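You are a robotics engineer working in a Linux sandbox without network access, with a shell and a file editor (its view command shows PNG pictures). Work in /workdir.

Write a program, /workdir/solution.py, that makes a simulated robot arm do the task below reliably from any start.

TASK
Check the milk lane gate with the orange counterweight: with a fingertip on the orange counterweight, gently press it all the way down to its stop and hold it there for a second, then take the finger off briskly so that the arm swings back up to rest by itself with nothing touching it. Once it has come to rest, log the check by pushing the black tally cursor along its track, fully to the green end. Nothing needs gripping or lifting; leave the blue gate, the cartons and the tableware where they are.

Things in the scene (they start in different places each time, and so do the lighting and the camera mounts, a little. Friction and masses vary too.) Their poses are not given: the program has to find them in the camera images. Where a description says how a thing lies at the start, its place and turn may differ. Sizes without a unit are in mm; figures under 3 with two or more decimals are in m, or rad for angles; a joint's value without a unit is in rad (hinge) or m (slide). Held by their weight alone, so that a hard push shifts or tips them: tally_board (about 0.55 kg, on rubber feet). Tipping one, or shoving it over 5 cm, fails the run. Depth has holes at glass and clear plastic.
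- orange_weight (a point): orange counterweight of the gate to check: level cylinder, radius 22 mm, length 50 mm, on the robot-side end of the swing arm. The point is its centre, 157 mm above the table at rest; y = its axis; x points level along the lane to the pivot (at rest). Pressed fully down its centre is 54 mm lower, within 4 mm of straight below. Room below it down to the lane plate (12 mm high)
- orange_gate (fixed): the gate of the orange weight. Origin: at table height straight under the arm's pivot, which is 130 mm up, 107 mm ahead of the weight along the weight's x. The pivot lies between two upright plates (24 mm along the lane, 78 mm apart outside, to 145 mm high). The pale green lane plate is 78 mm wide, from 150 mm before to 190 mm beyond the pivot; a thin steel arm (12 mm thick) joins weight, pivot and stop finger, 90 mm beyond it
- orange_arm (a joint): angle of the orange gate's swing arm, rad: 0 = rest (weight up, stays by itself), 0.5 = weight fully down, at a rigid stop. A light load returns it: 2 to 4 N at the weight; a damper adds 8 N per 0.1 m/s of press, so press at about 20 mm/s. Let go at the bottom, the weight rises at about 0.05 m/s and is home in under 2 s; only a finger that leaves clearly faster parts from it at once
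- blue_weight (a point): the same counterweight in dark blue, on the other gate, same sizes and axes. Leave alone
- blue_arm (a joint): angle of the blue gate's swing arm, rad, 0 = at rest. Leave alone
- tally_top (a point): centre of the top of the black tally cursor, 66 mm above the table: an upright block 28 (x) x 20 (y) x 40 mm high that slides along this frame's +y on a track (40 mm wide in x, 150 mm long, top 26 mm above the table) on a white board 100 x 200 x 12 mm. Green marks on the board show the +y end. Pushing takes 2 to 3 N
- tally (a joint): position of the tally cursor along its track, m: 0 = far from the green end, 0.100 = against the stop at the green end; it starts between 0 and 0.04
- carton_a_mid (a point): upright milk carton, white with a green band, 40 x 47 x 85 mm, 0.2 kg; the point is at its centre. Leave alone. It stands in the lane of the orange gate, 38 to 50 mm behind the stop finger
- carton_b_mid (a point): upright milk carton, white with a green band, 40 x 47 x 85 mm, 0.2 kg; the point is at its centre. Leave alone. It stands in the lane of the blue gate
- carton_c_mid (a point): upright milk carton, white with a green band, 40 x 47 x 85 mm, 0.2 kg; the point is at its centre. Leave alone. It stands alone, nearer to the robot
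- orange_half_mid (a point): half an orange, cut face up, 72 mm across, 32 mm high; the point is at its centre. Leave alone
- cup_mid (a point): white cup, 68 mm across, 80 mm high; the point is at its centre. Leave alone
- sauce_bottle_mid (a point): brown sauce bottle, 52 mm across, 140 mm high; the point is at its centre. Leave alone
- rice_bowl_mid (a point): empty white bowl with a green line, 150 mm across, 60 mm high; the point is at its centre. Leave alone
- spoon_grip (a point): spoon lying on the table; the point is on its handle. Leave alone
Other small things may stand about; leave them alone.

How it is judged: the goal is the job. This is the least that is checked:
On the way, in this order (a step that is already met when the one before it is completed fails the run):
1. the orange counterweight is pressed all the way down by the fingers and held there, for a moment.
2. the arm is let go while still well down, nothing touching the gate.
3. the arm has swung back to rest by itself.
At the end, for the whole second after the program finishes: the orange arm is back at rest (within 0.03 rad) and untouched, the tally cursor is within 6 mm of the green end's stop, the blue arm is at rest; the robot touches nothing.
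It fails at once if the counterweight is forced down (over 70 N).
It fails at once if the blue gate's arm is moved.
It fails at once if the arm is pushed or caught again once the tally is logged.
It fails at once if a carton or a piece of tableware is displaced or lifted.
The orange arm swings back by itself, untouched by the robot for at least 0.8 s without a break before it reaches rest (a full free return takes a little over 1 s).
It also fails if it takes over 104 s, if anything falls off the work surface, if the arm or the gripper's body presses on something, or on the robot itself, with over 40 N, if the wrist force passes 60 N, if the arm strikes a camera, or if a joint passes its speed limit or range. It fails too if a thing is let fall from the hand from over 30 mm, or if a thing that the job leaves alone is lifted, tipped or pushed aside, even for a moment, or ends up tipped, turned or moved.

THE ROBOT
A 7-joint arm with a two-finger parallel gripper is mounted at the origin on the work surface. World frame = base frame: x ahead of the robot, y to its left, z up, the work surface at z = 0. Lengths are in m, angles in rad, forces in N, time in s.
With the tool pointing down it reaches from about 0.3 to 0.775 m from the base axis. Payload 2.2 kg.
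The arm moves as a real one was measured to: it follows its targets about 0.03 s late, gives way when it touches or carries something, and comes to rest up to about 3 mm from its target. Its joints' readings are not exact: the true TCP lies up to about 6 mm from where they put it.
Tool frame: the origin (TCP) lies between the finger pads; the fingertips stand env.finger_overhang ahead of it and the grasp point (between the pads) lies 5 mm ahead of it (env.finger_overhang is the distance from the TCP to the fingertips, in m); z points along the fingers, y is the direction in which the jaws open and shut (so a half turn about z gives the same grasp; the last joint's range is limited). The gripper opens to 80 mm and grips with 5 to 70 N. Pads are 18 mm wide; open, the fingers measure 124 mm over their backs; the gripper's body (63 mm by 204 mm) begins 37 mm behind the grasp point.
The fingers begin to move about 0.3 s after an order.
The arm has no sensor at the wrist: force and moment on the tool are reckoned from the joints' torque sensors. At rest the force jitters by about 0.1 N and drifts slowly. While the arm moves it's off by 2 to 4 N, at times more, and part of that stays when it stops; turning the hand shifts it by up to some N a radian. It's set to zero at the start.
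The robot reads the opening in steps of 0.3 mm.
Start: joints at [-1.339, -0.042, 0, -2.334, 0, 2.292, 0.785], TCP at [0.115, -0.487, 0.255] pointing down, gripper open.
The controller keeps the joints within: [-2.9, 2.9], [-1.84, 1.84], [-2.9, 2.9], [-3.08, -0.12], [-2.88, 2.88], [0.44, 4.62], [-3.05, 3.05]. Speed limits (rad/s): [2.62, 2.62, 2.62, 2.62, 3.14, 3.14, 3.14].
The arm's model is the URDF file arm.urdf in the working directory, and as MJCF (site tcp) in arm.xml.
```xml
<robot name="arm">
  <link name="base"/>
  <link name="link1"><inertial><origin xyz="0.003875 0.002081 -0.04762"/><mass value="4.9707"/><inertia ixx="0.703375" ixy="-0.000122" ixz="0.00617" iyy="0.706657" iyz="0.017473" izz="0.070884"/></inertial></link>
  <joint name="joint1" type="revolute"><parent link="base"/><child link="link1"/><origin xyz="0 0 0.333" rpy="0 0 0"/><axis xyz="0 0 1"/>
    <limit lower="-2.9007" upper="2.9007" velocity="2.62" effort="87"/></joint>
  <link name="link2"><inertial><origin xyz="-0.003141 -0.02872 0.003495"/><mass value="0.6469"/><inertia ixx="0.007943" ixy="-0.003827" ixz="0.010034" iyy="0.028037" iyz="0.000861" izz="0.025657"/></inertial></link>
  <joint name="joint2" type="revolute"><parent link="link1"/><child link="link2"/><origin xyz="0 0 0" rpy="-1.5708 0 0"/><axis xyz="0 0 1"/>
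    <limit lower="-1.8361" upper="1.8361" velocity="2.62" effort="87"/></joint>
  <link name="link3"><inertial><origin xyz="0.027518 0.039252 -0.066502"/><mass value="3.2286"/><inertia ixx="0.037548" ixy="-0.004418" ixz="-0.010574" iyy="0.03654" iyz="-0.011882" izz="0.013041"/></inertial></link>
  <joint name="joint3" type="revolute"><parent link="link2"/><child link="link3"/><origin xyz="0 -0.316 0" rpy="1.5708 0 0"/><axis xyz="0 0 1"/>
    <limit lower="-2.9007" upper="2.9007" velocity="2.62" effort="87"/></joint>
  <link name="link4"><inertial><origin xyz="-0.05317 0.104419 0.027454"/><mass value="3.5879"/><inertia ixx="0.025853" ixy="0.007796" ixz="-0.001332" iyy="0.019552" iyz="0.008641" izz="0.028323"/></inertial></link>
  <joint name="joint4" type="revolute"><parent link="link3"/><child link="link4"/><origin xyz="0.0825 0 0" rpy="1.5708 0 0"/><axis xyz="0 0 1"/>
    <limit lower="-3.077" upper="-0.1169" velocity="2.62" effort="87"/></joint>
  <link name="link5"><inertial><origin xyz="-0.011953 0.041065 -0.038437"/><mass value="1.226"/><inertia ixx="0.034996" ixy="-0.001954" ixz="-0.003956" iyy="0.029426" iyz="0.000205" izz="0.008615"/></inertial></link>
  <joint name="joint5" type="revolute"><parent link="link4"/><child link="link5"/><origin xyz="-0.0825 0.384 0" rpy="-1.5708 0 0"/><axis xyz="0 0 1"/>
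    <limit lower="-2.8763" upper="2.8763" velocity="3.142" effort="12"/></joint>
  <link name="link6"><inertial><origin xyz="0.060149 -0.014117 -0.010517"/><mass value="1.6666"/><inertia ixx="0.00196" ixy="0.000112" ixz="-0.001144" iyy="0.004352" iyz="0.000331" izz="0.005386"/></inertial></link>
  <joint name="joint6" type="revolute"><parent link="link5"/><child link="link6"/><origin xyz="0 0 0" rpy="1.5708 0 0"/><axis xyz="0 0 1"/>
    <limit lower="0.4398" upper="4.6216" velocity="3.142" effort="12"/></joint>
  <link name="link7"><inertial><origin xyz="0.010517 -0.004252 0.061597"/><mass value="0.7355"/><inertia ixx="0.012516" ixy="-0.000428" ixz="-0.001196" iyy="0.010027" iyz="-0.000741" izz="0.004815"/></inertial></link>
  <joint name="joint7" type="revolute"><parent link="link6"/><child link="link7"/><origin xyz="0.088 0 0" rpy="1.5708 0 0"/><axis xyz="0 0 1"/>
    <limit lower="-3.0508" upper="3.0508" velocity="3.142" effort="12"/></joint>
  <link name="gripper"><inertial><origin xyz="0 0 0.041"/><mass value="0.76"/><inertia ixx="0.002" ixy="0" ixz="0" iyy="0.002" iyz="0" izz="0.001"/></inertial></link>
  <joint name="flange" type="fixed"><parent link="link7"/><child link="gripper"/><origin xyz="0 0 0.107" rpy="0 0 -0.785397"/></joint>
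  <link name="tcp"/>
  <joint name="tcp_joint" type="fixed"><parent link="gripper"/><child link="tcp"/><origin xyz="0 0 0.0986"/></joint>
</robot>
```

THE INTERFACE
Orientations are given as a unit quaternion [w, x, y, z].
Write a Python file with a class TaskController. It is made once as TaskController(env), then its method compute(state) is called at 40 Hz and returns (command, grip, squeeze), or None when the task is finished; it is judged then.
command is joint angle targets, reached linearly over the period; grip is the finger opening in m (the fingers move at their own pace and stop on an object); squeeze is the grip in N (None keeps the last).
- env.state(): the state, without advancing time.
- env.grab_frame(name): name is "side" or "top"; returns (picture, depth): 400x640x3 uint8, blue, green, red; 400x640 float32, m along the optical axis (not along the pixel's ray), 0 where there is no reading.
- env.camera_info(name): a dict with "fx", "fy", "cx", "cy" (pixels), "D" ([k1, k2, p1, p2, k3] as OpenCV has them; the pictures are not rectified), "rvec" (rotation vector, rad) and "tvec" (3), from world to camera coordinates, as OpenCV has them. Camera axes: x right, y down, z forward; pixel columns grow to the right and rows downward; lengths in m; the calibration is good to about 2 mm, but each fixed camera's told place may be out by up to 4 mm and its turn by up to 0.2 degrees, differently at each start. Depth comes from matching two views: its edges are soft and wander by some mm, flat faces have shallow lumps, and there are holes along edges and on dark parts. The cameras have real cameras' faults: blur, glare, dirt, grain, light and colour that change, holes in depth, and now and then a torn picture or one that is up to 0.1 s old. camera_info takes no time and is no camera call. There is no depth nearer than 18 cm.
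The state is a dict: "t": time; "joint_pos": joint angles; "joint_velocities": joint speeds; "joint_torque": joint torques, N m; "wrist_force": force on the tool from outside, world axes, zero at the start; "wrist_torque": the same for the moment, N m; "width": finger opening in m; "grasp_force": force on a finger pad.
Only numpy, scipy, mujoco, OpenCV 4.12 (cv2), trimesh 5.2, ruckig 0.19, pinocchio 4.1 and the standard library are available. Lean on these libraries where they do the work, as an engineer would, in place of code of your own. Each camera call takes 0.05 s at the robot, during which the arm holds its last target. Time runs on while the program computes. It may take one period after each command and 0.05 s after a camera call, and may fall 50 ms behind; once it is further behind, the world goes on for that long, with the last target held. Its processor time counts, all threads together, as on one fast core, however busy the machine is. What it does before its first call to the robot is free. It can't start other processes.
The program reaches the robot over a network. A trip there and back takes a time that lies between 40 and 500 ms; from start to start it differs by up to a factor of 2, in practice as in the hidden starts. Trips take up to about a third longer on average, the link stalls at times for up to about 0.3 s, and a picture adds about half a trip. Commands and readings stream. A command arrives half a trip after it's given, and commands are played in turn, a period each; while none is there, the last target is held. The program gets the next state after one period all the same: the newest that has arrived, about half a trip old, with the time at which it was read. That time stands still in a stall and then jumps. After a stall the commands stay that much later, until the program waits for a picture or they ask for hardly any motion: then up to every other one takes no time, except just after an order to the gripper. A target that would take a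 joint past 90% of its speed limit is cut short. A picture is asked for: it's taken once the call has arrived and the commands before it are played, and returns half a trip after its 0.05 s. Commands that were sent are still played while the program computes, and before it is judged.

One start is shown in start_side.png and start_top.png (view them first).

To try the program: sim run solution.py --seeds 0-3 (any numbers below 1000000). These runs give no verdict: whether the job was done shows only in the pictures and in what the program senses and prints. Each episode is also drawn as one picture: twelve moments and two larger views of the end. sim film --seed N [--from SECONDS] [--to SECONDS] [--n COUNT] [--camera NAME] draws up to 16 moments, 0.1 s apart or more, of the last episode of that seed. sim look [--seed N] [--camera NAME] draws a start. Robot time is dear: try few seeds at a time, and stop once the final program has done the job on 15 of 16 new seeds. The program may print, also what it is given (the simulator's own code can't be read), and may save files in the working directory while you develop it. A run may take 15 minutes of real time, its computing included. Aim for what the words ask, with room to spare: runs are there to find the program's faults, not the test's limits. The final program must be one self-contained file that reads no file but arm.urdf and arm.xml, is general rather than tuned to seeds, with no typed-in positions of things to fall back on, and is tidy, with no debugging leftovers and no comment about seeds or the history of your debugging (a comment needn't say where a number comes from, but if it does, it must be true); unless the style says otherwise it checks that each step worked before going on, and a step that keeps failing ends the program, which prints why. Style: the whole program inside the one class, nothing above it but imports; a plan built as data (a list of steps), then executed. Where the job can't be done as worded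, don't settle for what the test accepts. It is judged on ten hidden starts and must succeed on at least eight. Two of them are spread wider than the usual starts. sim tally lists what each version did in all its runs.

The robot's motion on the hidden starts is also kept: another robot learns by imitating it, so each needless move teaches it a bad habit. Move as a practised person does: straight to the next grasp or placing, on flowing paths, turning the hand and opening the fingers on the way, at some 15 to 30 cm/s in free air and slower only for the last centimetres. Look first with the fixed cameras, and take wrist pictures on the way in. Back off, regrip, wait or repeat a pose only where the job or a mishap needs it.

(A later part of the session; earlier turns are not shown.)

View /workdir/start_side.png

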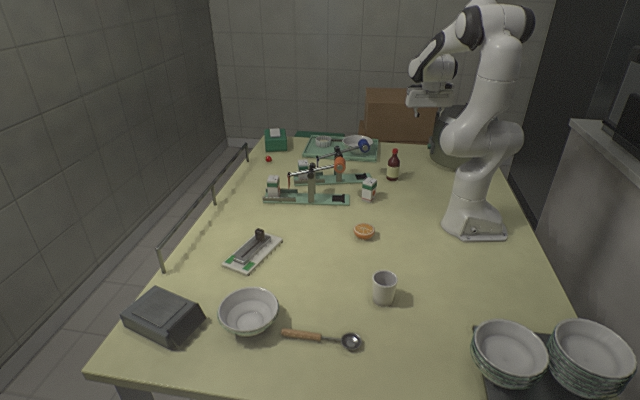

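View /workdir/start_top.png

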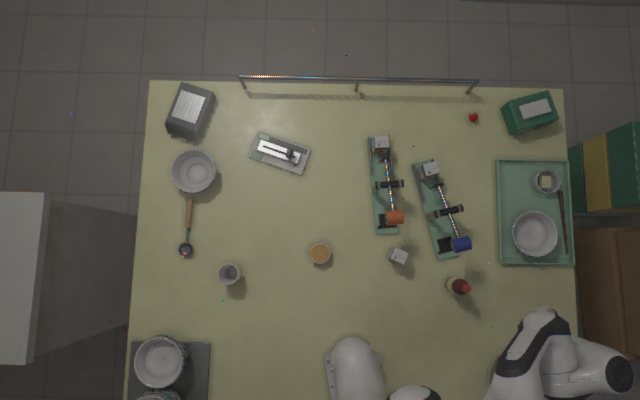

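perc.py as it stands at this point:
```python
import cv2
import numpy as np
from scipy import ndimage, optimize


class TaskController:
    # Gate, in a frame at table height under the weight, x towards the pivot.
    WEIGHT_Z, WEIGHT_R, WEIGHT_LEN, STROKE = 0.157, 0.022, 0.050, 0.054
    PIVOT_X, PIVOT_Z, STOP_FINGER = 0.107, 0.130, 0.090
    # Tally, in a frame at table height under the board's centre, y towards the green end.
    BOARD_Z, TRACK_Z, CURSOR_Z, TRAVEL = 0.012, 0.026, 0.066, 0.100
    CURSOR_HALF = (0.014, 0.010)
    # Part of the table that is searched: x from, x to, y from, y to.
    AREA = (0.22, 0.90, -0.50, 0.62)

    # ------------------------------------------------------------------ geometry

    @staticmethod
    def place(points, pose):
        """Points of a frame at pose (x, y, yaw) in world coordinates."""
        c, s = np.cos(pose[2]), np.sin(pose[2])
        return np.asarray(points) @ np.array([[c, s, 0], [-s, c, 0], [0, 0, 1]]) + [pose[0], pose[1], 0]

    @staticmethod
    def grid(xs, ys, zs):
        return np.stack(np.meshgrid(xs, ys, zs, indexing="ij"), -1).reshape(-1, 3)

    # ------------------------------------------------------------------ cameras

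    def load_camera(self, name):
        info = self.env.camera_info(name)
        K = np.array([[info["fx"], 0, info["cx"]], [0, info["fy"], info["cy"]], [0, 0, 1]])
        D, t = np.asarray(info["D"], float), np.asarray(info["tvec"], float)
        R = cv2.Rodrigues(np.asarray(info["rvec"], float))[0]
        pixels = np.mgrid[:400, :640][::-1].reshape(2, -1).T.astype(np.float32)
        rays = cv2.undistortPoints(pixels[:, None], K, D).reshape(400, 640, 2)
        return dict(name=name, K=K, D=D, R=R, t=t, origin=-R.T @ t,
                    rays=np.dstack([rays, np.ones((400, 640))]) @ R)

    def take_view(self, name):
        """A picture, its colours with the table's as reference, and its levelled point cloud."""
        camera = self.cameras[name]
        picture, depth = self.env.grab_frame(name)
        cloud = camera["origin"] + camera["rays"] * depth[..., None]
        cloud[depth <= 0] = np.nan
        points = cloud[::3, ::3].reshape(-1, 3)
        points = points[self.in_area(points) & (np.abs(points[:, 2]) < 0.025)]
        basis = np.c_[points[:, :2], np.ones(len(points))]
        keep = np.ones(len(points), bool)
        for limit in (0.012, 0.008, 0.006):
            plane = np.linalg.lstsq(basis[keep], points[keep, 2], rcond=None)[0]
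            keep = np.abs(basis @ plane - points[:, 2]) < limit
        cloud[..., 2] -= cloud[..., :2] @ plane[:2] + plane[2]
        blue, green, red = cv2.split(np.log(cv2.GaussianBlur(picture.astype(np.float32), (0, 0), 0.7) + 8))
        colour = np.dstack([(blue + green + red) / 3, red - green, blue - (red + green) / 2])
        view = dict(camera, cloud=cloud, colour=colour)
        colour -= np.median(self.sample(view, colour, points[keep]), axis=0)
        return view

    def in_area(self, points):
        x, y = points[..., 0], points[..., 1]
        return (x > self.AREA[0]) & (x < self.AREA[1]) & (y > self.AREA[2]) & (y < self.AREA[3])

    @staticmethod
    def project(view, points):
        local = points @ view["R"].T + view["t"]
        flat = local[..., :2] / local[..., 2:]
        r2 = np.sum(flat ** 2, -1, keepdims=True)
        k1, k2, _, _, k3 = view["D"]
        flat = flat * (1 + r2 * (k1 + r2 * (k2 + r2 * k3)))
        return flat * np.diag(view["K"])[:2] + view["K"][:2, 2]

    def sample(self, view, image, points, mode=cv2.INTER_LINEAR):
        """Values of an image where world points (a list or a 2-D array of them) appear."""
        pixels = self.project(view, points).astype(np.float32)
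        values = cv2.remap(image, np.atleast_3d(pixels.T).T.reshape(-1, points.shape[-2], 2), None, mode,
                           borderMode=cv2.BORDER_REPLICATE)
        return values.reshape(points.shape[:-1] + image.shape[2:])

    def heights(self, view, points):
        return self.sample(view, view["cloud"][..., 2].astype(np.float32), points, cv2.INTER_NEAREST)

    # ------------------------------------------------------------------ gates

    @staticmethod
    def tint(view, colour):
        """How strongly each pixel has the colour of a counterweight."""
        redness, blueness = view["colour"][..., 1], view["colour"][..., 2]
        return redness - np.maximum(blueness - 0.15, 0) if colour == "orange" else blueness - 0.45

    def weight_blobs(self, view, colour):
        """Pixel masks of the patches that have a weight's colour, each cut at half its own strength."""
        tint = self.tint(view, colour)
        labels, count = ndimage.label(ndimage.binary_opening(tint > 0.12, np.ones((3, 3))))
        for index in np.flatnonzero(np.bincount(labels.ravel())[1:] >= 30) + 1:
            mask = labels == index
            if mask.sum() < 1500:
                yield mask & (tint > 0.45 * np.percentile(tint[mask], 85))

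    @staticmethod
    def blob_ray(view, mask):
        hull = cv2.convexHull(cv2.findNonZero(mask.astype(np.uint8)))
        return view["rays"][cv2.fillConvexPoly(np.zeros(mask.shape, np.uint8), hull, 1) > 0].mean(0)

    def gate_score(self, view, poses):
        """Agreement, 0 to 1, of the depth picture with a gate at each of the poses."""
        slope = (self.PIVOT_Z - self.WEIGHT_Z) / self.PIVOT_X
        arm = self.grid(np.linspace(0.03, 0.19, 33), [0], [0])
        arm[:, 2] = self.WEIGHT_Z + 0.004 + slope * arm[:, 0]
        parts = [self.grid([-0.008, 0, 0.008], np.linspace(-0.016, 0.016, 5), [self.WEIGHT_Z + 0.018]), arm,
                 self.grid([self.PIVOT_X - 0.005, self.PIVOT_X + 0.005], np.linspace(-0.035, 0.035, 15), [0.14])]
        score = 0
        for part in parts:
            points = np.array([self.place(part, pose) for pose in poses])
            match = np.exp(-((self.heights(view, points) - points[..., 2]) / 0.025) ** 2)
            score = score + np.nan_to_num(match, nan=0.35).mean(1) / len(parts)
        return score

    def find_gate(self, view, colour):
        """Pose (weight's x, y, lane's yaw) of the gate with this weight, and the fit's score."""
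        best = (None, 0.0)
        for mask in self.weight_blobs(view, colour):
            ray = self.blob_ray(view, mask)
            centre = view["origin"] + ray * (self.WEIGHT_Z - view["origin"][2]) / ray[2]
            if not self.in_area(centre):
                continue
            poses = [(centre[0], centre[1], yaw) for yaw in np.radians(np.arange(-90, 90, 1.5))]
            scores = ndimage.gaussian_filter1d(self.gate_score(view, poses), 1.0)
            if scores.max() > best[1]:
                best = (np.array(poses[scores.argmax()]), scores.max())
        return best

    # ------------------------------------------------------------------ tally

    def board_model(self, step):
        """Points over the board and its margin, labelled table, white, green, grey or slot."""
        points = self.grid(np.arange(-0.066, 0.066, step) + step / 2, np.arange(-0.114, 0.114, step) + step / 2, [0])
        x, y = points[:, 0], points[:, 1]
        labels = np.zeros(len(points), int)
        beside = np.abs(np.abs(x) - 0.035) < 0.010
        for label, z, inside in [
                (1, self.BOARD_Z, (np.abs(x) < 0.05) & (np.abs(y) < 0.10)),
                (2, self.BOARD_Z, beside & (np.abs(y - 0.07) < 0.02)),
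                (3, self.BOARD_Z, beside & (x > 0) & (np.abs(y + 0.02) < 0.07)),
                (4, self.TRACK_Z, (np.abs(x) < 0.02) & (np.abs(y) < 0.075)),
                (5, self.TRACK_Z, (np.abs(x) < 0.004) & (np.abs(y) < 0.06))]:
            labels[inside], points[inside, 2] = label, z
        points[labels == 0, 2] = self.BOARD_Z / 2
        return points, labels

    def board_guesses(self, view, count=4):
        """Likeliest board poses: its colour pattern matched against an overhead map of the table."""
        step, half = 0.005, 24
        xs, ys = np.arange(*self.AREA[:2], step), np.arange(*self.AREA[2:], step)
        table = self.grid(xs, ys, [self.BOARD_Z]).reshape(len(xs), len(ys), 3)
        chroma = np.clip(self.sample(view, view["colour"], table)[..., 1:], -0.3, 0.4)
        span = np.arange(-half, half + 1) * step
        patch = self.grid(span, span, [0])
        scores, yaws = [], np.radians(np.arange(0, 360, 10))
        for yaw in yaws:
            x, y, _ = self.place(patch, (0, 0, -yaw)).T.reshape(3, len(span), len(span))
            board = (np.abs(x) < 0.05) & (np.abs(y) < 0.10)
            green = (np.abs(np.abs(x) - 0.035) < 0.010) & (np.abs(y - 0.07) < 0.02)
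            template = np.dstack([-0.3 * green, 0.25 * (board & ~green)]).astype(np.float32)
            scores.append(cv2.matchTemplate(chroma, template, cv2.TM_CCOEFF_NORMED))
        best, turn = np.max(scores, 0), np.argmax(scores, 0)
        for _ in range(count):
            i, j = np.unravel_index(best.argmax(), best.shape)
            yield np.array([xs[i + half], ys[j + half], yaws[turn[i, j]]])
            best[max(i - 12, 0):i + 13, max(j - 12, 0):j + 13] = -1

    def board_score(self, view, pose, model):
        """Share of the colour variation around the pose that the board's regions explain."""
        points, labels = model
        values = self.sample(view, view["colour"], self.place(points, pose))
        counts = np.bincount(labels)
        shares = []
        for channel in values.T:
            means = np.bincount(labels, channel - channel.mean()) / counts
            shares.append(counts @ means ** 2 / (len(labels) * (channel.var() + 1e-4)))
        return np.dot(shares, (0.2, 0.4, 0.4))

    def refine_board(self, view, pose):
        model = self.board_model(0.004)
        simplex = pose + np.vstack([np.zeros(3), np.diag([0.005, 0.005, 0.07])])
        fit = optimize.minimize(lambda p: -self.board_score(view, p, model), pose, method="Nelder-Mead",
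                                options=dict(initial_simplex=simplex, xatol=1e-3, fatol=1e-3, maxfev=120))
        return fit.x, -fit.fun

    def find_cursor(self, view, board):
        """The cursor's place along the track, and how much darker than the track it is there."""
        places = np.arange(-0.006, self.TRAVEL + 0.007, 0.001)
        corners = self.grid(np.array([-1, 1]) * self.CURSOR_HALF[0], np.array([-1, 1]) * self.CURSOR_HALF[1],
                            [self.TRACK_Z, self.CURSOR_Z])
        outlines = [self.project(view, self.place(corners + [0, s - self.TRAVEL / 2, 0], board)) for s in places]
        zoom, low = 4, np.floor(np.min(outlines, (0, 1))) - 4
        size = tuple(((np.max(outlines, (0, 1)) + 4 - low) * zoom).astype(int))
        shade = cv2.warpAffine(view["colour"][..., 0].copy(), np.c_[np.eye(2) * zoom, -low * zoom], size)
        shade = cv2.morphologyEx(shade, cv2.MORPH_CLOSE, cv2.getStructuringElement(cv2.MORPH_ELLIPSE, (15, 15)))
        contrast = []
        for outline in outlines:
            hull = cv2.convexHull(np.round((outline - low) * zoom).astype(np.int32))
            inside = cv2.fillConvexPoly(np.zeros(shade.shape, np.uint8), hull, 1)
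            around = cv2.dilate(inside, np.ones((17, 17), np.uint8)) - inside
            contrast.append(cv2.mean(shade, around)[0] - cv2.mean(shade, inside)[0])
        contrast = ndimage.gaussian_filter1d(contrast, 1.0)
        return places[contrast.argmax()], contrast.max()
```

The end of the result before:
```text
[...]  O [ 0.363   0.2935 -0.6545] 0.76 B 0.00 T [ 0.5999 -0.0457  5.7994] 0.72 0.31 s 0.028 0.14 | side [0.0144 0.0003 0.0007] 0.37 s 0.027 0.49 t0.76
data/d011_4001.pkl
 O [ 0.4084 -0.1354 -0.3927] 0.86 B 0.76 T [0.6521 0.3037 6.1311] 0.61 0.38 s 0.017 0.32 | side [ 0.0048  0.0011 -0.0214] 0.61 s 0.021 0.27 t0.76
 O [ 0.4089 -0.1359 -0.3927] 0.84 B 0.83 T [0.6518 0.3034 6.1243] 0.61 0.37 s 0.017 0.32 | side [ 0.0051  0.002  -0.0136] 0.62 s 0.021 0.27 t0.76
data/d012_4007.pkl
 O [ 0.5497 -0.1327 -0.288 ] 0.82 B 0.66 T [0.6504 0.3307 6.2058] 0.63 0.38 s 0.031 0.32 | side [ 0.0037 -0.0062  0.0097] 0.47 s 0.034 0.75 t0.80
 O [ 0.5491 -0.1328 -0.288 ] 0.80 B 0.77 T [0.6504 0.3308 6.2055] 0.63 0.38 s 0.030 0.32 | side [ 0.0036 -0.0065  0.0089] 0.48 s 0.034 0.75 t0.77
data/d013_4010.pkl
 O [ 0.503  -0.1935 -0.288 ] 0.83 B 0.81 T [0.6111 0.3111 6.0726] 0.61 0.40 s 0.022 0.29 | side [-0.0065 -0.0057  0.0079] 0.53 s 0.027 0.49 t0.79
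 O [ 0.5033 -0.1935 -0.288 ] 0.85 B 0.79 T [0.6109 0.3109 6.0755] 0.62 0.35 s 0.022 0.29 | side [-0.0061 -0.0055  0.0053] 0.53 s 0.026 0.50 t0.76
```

```bash
cd /workdir; python3 - <<'E'
s=open('perc.py').read()
s=s.replace("import numpy as np\n","import mujoco\nimport numpy as np\nimport ruckig\n")
s=s.replace('''        labels, count = ndimage.label(ndimage.binary_opening(tint > 0.12, np.ones((3, 3))))''','''        labels, count = ndimage.label(ndimage.binary_opening(tint > 0.12, np.ones((3, 3))))''')
s=s.replace('''        for mask in self.weight_blobs(view, colour):
            ray''','''        masks = list(self.weight_blobs(view, colour))
        if colour == "blue":
            z = view["cloud"][..., 2]
            labels, n = ndimage.label(ndimage.binary_opening((z > 0.158) & (z < 0.2) & (self.tint(view, "orange") < 0.1), np.ones((4, 4))))
            masks += [labels == i + 1 for i in range(n) if (labels == i + 1).sum() > 60]
        for mask in masks:
            ray''')
s+='''
    DT = 0.025
    def __init__(self, env):
        self.model = mujoco.MjModel.from_xml_path("arm.xml")
        self.data = mujoco.MjData(self.model)
        self.env = env
        self.cameras = {n: self.load_camera(n) for n in ("top", "side")}
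        self.state = env.state()
        self.q = np.array(self.state["joint_pos"])
        p, R = self.fk(self.q)
        self.pose = np.r_[p, np.arctan2(R[1, 0], R[0, 0])]
        self.log = []; self.tag = ''
        self.run = self.script()

    def fk(self, q):
        self.data.qpos[:] = q
        mujoco.mj_kinematics(self.model, self.data)
        R = self.data.site_xmat[0].reshape(3, 3).copy()
        return self.data.site_xpos[0] + R[:, 2] * self.env.finger_overhang, R

    def ik(self, pose, q):
        c, s = np.cos(pose[3]), np.sin(pose[3])
        goal = np.array([[c, s, 0], [s, -c, 0], [0, 0, -1]])
        J = np.zeros((6, 7)); q = q.copy()
        for _ in range(3):
            p, R = self.fk(q)
            mujoco.mj_comPos(self.model, self.data)
            mujoco.mj_jac(self.model, self.data, J[:3], J[3:], p, self.model.site_bodyid[0])
            J[:, 2] = 0
            e = np.r_[pose[:3] - p, cv2.Rodrigues(goal @ R.T)[0].ravel()]
            q += J.T @ np.linalg.solve(J @ J.T + 1e-5 * np.eye(6), e)
        return q

    def line(self, goal, T, smooth=True):
        a = self.pose.copy(); n = int(T / self.DT)
        for i in range(1, n + 1):
            u = i / n
            if smooth: u = u ** 3 * (10 - 15 * u + 6 * u * u)
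            yield a + (np.array(goal) - a) * u

    def script(self):
        top = self.take_view("top")
        g, _ = self.find_gate(top, "orange")
        B = max((self.refine_board(top, x) for x in self.board_guesses(top)), key=lambda x: x[1])[0]
        s, _ = self.find_cursor(top, B)
        B[2] = (B[2] + np.pi) % (2 * np.pi) - np.pi
        print(g, B, s); self.info = (g, B, s)
        yaw = B[2] - np.pi / 2
        yield from self.line([0.4, -0.3, 0.24, yaw], 1.8)
        yield from self.line([g[0], g[1], 0.23, yaw], 2)
        yield from self.line([g[0], g[1], 0.197, yaw], .6)
        self.tag = 'press'
        yield from self.line([g[0], g[1], 0.133, yaw], 3.2, False)
        f0 = None
        for p in self.line([g[0], g[1], 0.11, yaw], 3.8, False):
            if self.state['wrist_force'][2] > 16: break
            yield p
        self.tag = 'hold'
        yield from self.line(self.pose, 1.5)
        self.tag = 'lift'
        yield from self.line([g[0], g[1], 0.22, yaw], .6)
        P = lambda y, z: np.r_[self.place([0, y, z], B), yaw]
        y0 = s - .05 - .019
        yield from self.line(P(y0 - .018, .22), 2.5)
        yield from self.line(P(y0 - .018, .044), 1.5)
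        self.tag = 'push'
        yield from self.line(self.pose, .6)
        yield from self.line(P(.031 - .015, .044), (.016 - y0 + .018) / .03, False)
        yield from self.line(P(.031 + .014, .044), 2.9, False)
        yield from self.line(self.pose, .6)
        self.tag = 'back'
        yield from self.line(P(.02, .05), .6)
        yield from self.line(P(.0, .2), 1.2)
        self.pics = [self.env.grab_frame(n) for n in ('side', 'top')]

    def compute(self, state):
        self.state = state
        self.log.append((self.tag, state['t'], self.pose.copy(), self.fk(state['joint_pos'])[0], state['wrist_force'], state['joint_torque'], state['joint_pos'], state['wrist_torque']))
        p = next(self.run, None)
        if p is None:
            import pickle, os
            pickle.dump((self.log, self.info, self.pics), open('logs/e%.3f.pkl' % self.info[0][0], 'wb'))
            return None
        self.pose = p
        self.q = self.ik(p, self.q)
        return self.q, 0.0, 20.0
'''
open('explore.py','w').write(s)
E
mkdir -p logs; sim run explore.py --seeds 0-1; ls pics logs
cat > pl.py <<'E'
import pickle,glob,numpy as np
try:
    import matplotlib; print('mpl')
except Exception as e: print(e)
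E
python3 pl.py
```

```text
seed 0: ran (28.36 s, 0.5 s of it while the program computed)
  peaks (forces smoothed over 0.04 s; joint_speed as a share of its limit): {'wrist_N': 24.02, 'joint_speed': 0.49}
  printed:
    [ 0.48468051 -0.31201357 -0.07853982] [ 0.53909211  0.20287785 -0.49690697] 0.035
seed 1: ran (27.88 s, 0.58 s of it while the program computed)
  peaks (forces smoothed over 0.04 s; joint_speed as a share of its limit): {'wrist_N': 21.43, 'joint_speed': 0.33}
  printed:
    [ 0.55227936 -0.08122287  0.        ] [0.51474196 0.21276903 0.01033757] 0.020000000000000004
seed 0 drawn, picture: /workdir/pics/film_16_0.png
seed 1 drawn, picture: /workdir/pics/film_16_1.png
2 run
logs:
e0.485.pkl
e0.552.pkl

pics:
film_16_0.png
film_16_1.png
No module named 'matplotlib'
```

```bash
cd /workdir; cat > pl.py <<'E'
import pickle,glob,numpy as np,cv2,sys
def plot(series,title,W=880,H=300):
    im=np.full((H,W,3),255,'u1'); X=np.concatenate([s[0] for s in series]);Y=np.concatenate([s[1] for s in series])
    x0,x1,y0,y1=X.min(),X.max()+1e-9,Y.min(),Y.max()+1e-9
    f=lambda x,y:np.c_[40+(np.array(x)-x0)/(x1-x0)*(W-50),H-20-(np.array(y)-y0)/(y1-y0)*(H-40)].astype('i4')
    def ticks(a,b):
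        st=min([m*10.**e for e in range(-3,3) for m in(1,2,5) if (b-a)/(m*10.**e)<14]); return np.arange(np.ceil(a/st)*st,b,st)
    for x in ticks(x0,x1): p=f([x,x],[y0,y1]); cv2.polylines(im,[p],0,(220,)*3); cv2.putText(im,'%g'%round(x,3),(p[0,0]-8,H-5),0,.4,0)
    for y in ticks(y0,y1): p=f([x0,x1],[y,y]); cv2.polylines(im,[p],0,(220,)*3); cv2.putText(im,'%g'%round(y,3),(2,p[0,1]),0,.4,0)
    for s,c in zip(series,[(0,0,220),(0,150,0),(220,0,0),(0,0,0)]): cv2.polylines(im,[f(*s)],0,c,1,cv2.LINE_AA)
    cv2.putText(im,title,(50,14),0,.5,0); return im
if __name__=='__main__':
  cols=[]
  for f in sys.argv[1:]:
    L,(g,B,s),_=pickle.load(open(f,'rb'))
    tag=np.array([l[0] for l in L]);t,c,p,F=[np.array([l[i] for l in L]) for i in(1,2,3,4)]
    m=np.isin(tag,['press','hold']); r=[]
    r.append(plot([(t[m],F[m,i]) for i in range(3)],'press F(t)'))
    r.append(plot([(t[m],p[m,2]*1e3),(t[m],c[m,2]*1e3)],'z'))
    m=tag=='push'; u=np.array([-np.sin(B[2]),np.cos(B[2]),0]); v=np.array([u[1],-u[0],0]);o=np.r_[B[:2],0]
    r.append(plot([(t[m],-F[m]@u),(t[m],F[m]@v),(t[m],F[m,2])],'push F(t)'))
    r.append(plot([((p[m]-o)@u*1e3,-F[m]@u)],'push F(y) contact %.1f end 31'%((s-.069)*1e3)))
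    cols.append(np.vstack(r))
    print((c[:,:3]-p)[tag=='hold'][-1],(c[:,:3]-p)[tag=='push'][[20,-1]])
  cv2.imwrite('o.png',np.hstack(cols))
E
python3 pl.py logs/e*
```

View /workdir/o.png

View /workdir/pics/film_16_0.png

```text
[ 1.95164453e-03  5.22670379e-05 -1.01001963e-02] [[ 0.00036109  0.00024009  0.00039474]
 [ 0.00105471  0.00207948 -0.00039789]]
[ 0.00189303  0.00050505 -0.00848189] [[ 0.00015595  0.00022256  0.00027995]
 [ 0.00011386  0.00140948 -0.00019102]]
```

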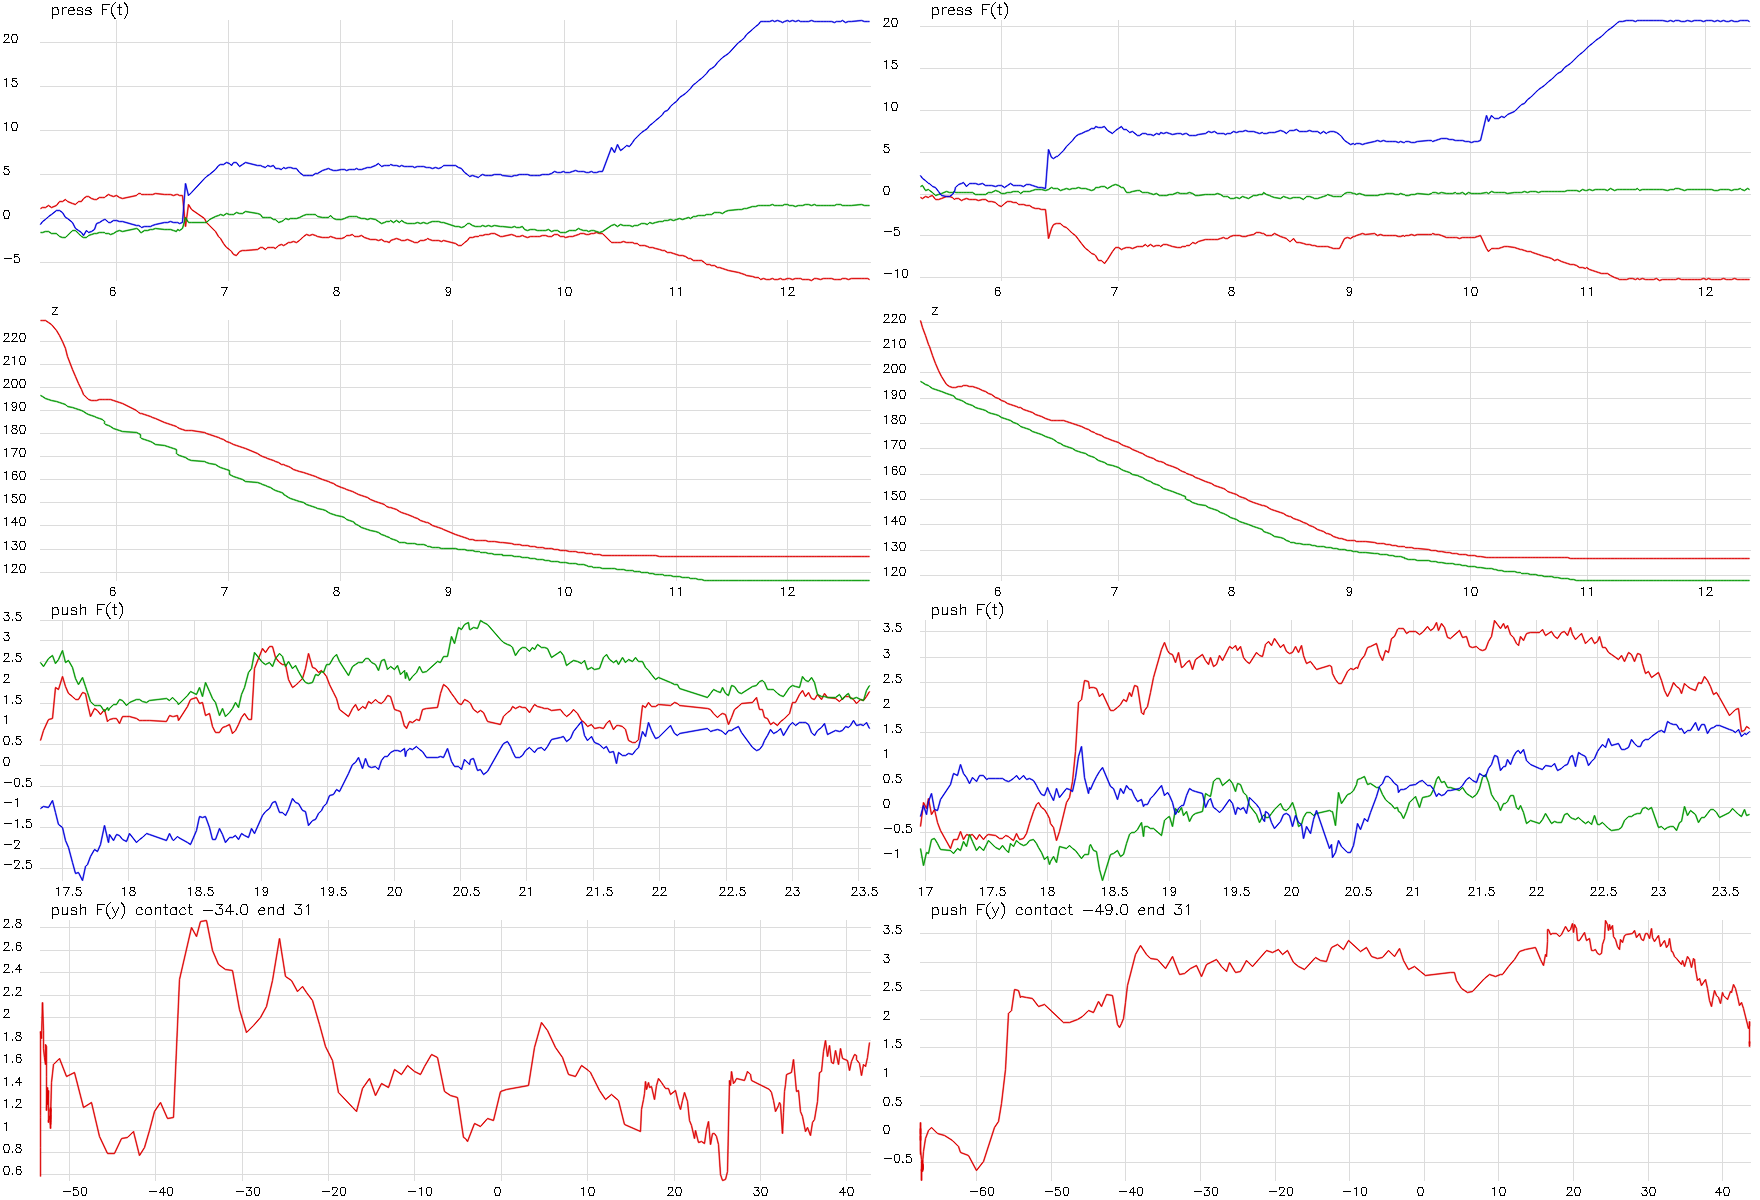

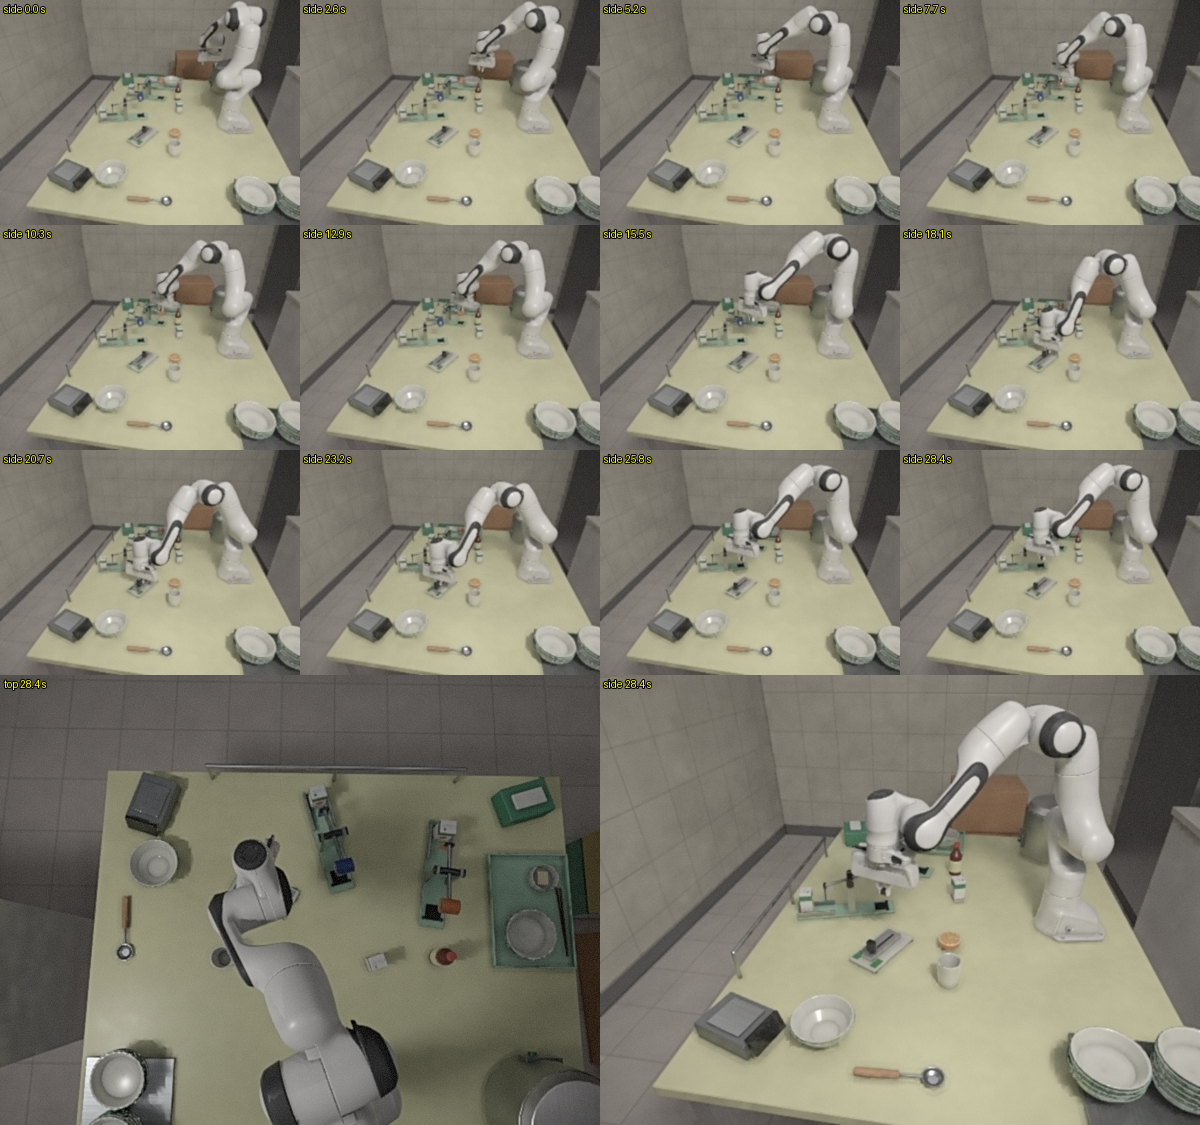

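```bash
cd /workdir; cat > t2.py <<'E'
import pickle,glob,cv2,numpy as np
from perc import TaskController as T
class Env:
    def __init__(s,d): s.d=d; s.i=0
    def camera_info(s,n): return s.d[n+'_info']
    def grab_frame(s,n): return s.d[n][s.i]
ims=[]
for f,l in zip(sorted(glob.glob('data/*.pkl')),['logs/e0.485.pkl','logs/e0.552.pkl']):
    d=pickle.load(open(f,'rb')); L,(g,B,s),pics=pickle.load(open(l,'rb')); d['side'][1]=pics[0]
    c=T(); c.env=Env(d); c.cameras={n:c.load_camera(n) for n in('top','side')}
    for i in range(2):
        c.env.i=i; w=c.take_view('side'); Bs,sc=c.refine_board(w,B); print(c.place([Bs[0]-B[0],Bs[1]-B[1],0],(0,0,-B[2])),Bs[2]-B[2],sc,c.find_cursor(w,Bs))
        u,v=c.project(w,np.r_[B[:2],.02]).astype(int); ims.append(cv2.resize(d['side'][i][0][v-35:v+35,u-45:u+45],None,fx=8,fy=8,interpolation=cv2.INTER_CUBIC))
cv2.imwrite('o.png',np.vstack([np.hstack(ims[:2]),np.hstack(ims[2:])]))
E
python3 t2.py
```

View /workdir/o.png

```text
[-0.00252336  0.0030267   0.        ] 0.010614851599016317 0.6778173708061227 (np.float64(0.036000000000000004), np.float64(0.5212615129906883))
[-0.00258107  0.02057494  0.        ] 0.026370320355817545 0.6663659262231104 (np.float64(0.09999999999999999), np.float64(0.5097310756601314))
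[ 0.00140214 -0.00434278  0.        ] -0.004239122198228819 0.7445226662997738 (np.float64(0.025), np.float64(0.5558084273192525))
[0.00183007 0.01547353 0.        ] 0.012847072127701462 0.7610143431578236 (np.float64(0.105), np.float64(0.3894413942224839))
```

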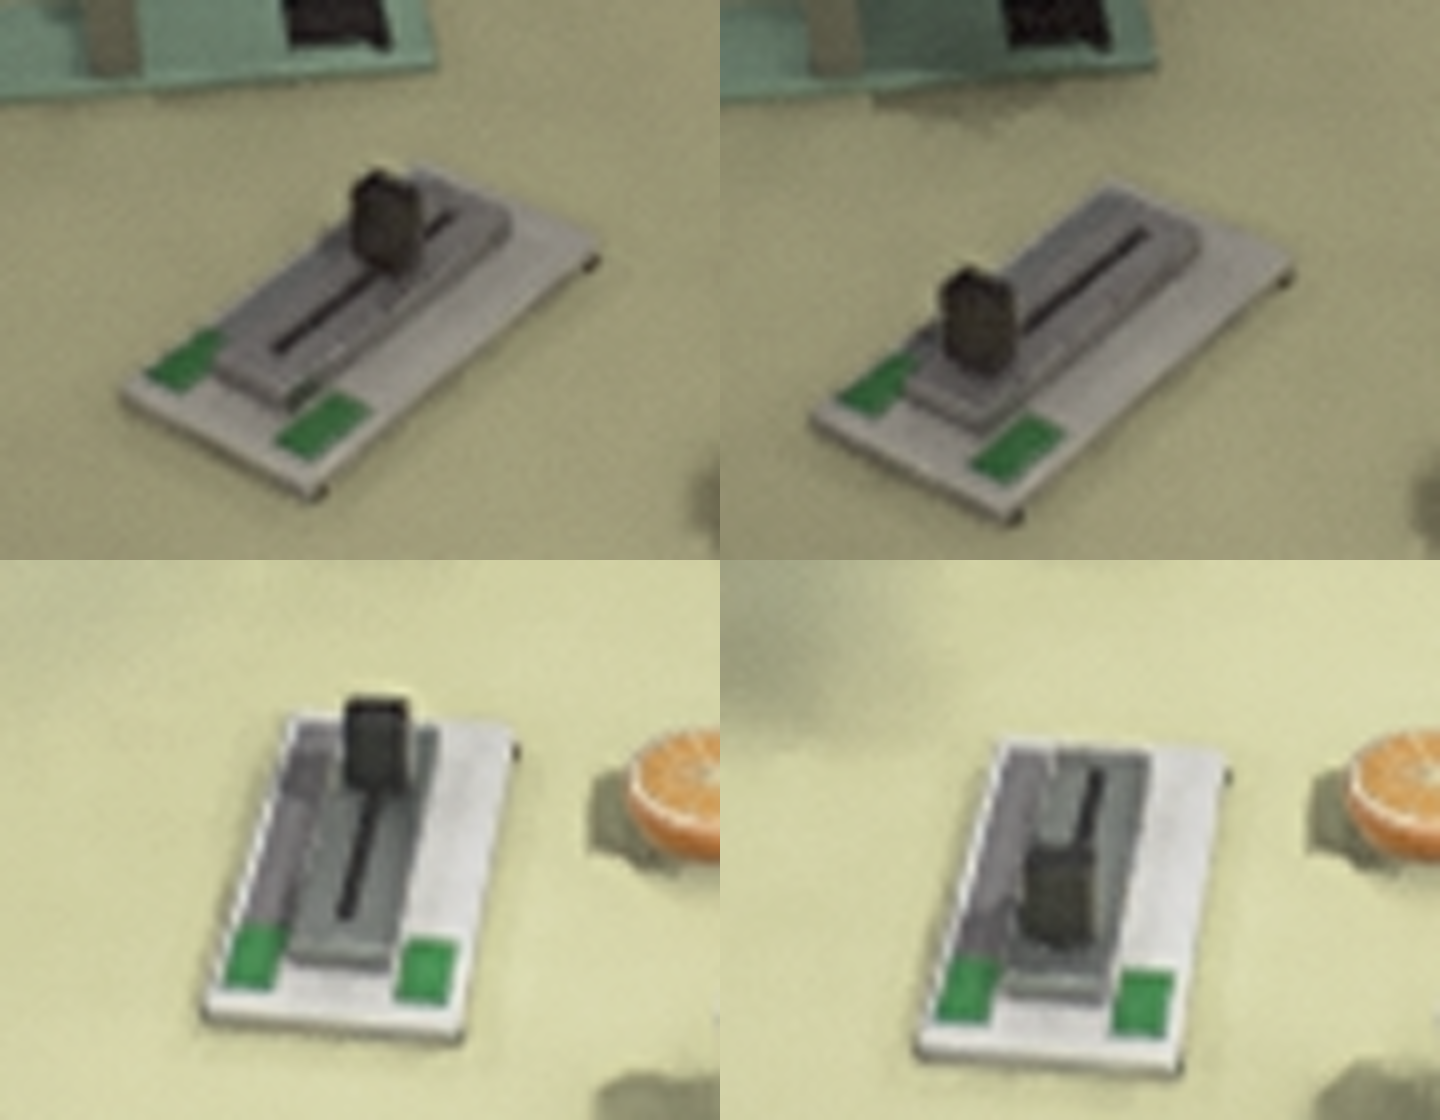

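```bash
cd /workdir; cat > t3.py <<'E'
import pickle,glob,cv2,numpy as np
from scipy import ndimage
from perc import TaskController as T
class Env:
    def __init__(s,d): s.d=d; s.i=0
    def camera_info(s,n): return s.d[n+'_info']
    def grab_frame(s,n): return s.d[n][s.i]
src=open('perc.py').read()
def variant(rep):
    ns={}; exec(src.replace("        contrast = []\n",rep+"        contrast = []\n"),ns); return ns['TaskController']
V=[variant(""),variant("        shade = np.minimum(shade, (shade.min()+np.median(shade))/2)\n"),
 variant("        tr=np.median(self.sample(view,view['colour'],self.place(self.grid([-.013,.013],np.linspace(-.07,.07,30),[.026]),board))[:,0]); shade=np.minimum(np.exp(shade-tr),1)\n"),
 variant("        tr=np.median(self.sample(view,view['colour'],self.place(self.grid([-.013,.013],np.linspace(-.07,.07,30),[.026]),board))[:,0]); shade=np.minimum(shade-tr,0)\n")]
for f in sorted(glob.glob('data/*.pkl')):
    d=pickle.load(open(f,'rb'))
    for n in('top','side'):
        G=[cv2.GaussianBlur(x[0].mean(2).astype('f4'),(0,0),1) for x in d[n]]
        for a,b in((0,1),(1,2)):
            sh=[cv2.phaseCorrelate(G[a][r:r+80].copy(),G[b][r:r+80].copy())[0][0] for r in range(0,400,80)]
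            if np.abs(sh).max()>.5: print('   torn?',f,n,a,b,np.round(sh,1))
    c=T(); c.env=Env(d); c.cameras={n:c.load_camera(n) for n in('top','side')}
    v=c.take_view('top'); w=c.take_view('side')
    B=max([c.refine_board(v,g) for g in c.board_guesses(v)],key=lambda x:x[1])[0]; Bs=c.refine_board(w,B)[0]
    print(f[5:9],' | '.join('%.3f %.2f %+.3f %.2f'%(*a,b[0]-a[0],b[1]) for a,b in [(K.find_cursor(c,v,B),K.find_cursor(c,w,Bs)) for K in V]))
E
python3 t3.py
```

```text
d000 0.035 0.07 +0.001 0.52 | 0.032 0.03 +0.006 0.29 | 0.035 0.06 +0.002 0.30 | 0.034 0.07 +0.003 0.41
d001 0.020 0.23 +0.004 0.56 | 0.019 0.12 +0.010 0.20 | 0.020 0.17 +0.010 0.29 | 0.020 0.23 +0.009 0.38
d002 0.018 0.27 +0.007 0.60 | 0.017 0.13 +0.014 0.22 | 0.018 0.20 +0.014 0.24 | 0.018 0.27 +0.014 0.30
d003 0.008 0.31 +0.004 0.38 | 0.009 0.12 +0.012 0.14 | 0.008 0.22 +0.013 0.08 | 0.008 0.31 +0.013 0.09
d004 0.029 0.21 +0.004 0.51 | 0.026 0.10 +0.011 0.20 | 0.029 0.15 +0.009 0.27 | 0.029 0.21 +0.009 0.35
d005 0.012 0.26 +0.095 0.09 | 0.012 0.11 +0.095 0.03 | 0.012 0.20 +0.095 0.05 | 0.012 0.26 +0.095 0.05
d006 0.021 0.32 -0.001 0.62 | 0.022 0.19 +0.003 0.27 | 0.021 0.21 +0.004 0.27 | 0.021 0.32 +0.004 0.37
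d007 0.029 0.36 +0.004 0.41 | 0.029 0.15 +0.005 0.16 | 0.029 0.22 +0.005 0.25 | 0.029 0.36 +0.005 0.32
d008 0.003 0.33 +0.003 0.55 | 0.003 0.18 +0.009 0.25 | 0.003 0.22 +0.009 0.23 | 0.003 0.33 +0.009 0.30
d009 0.011 0.33 +0.005 0.48 | 0.011 0.19 +0.008 0.26 | 0.012 0.23 +0.006 0.27 | 0.011 0.32 +0.008 0.34
d010 0.028 0.15 +0.000 0.50 | 0.028 0.10 +0.005 0.25 | 0.028 0.12 +0.003 0.23 | 0.028 0.15 +0.003 0.29
d011 0.017 0.32 +0.004 0.27 | 0.016 0.14 +0.008 0.15 | 0.017 0.21 +0.007 0.13 | 0.017 0.31 +0.007 0.15
d012 0.031 0.32 +0.003 0.75 | 0.031 0.14 -0.002 0.24 | 0.030 0.20 +0.005 0.37 | 0.031 0.32 +0.004 0.73
d013 0.022 0.29 +0.005 0.49 | 0.020 0.15 +0.009 0.25 | 0.022 0.19 +0.006 0.29 | 0.022 0.29 +0.006 0.39
```

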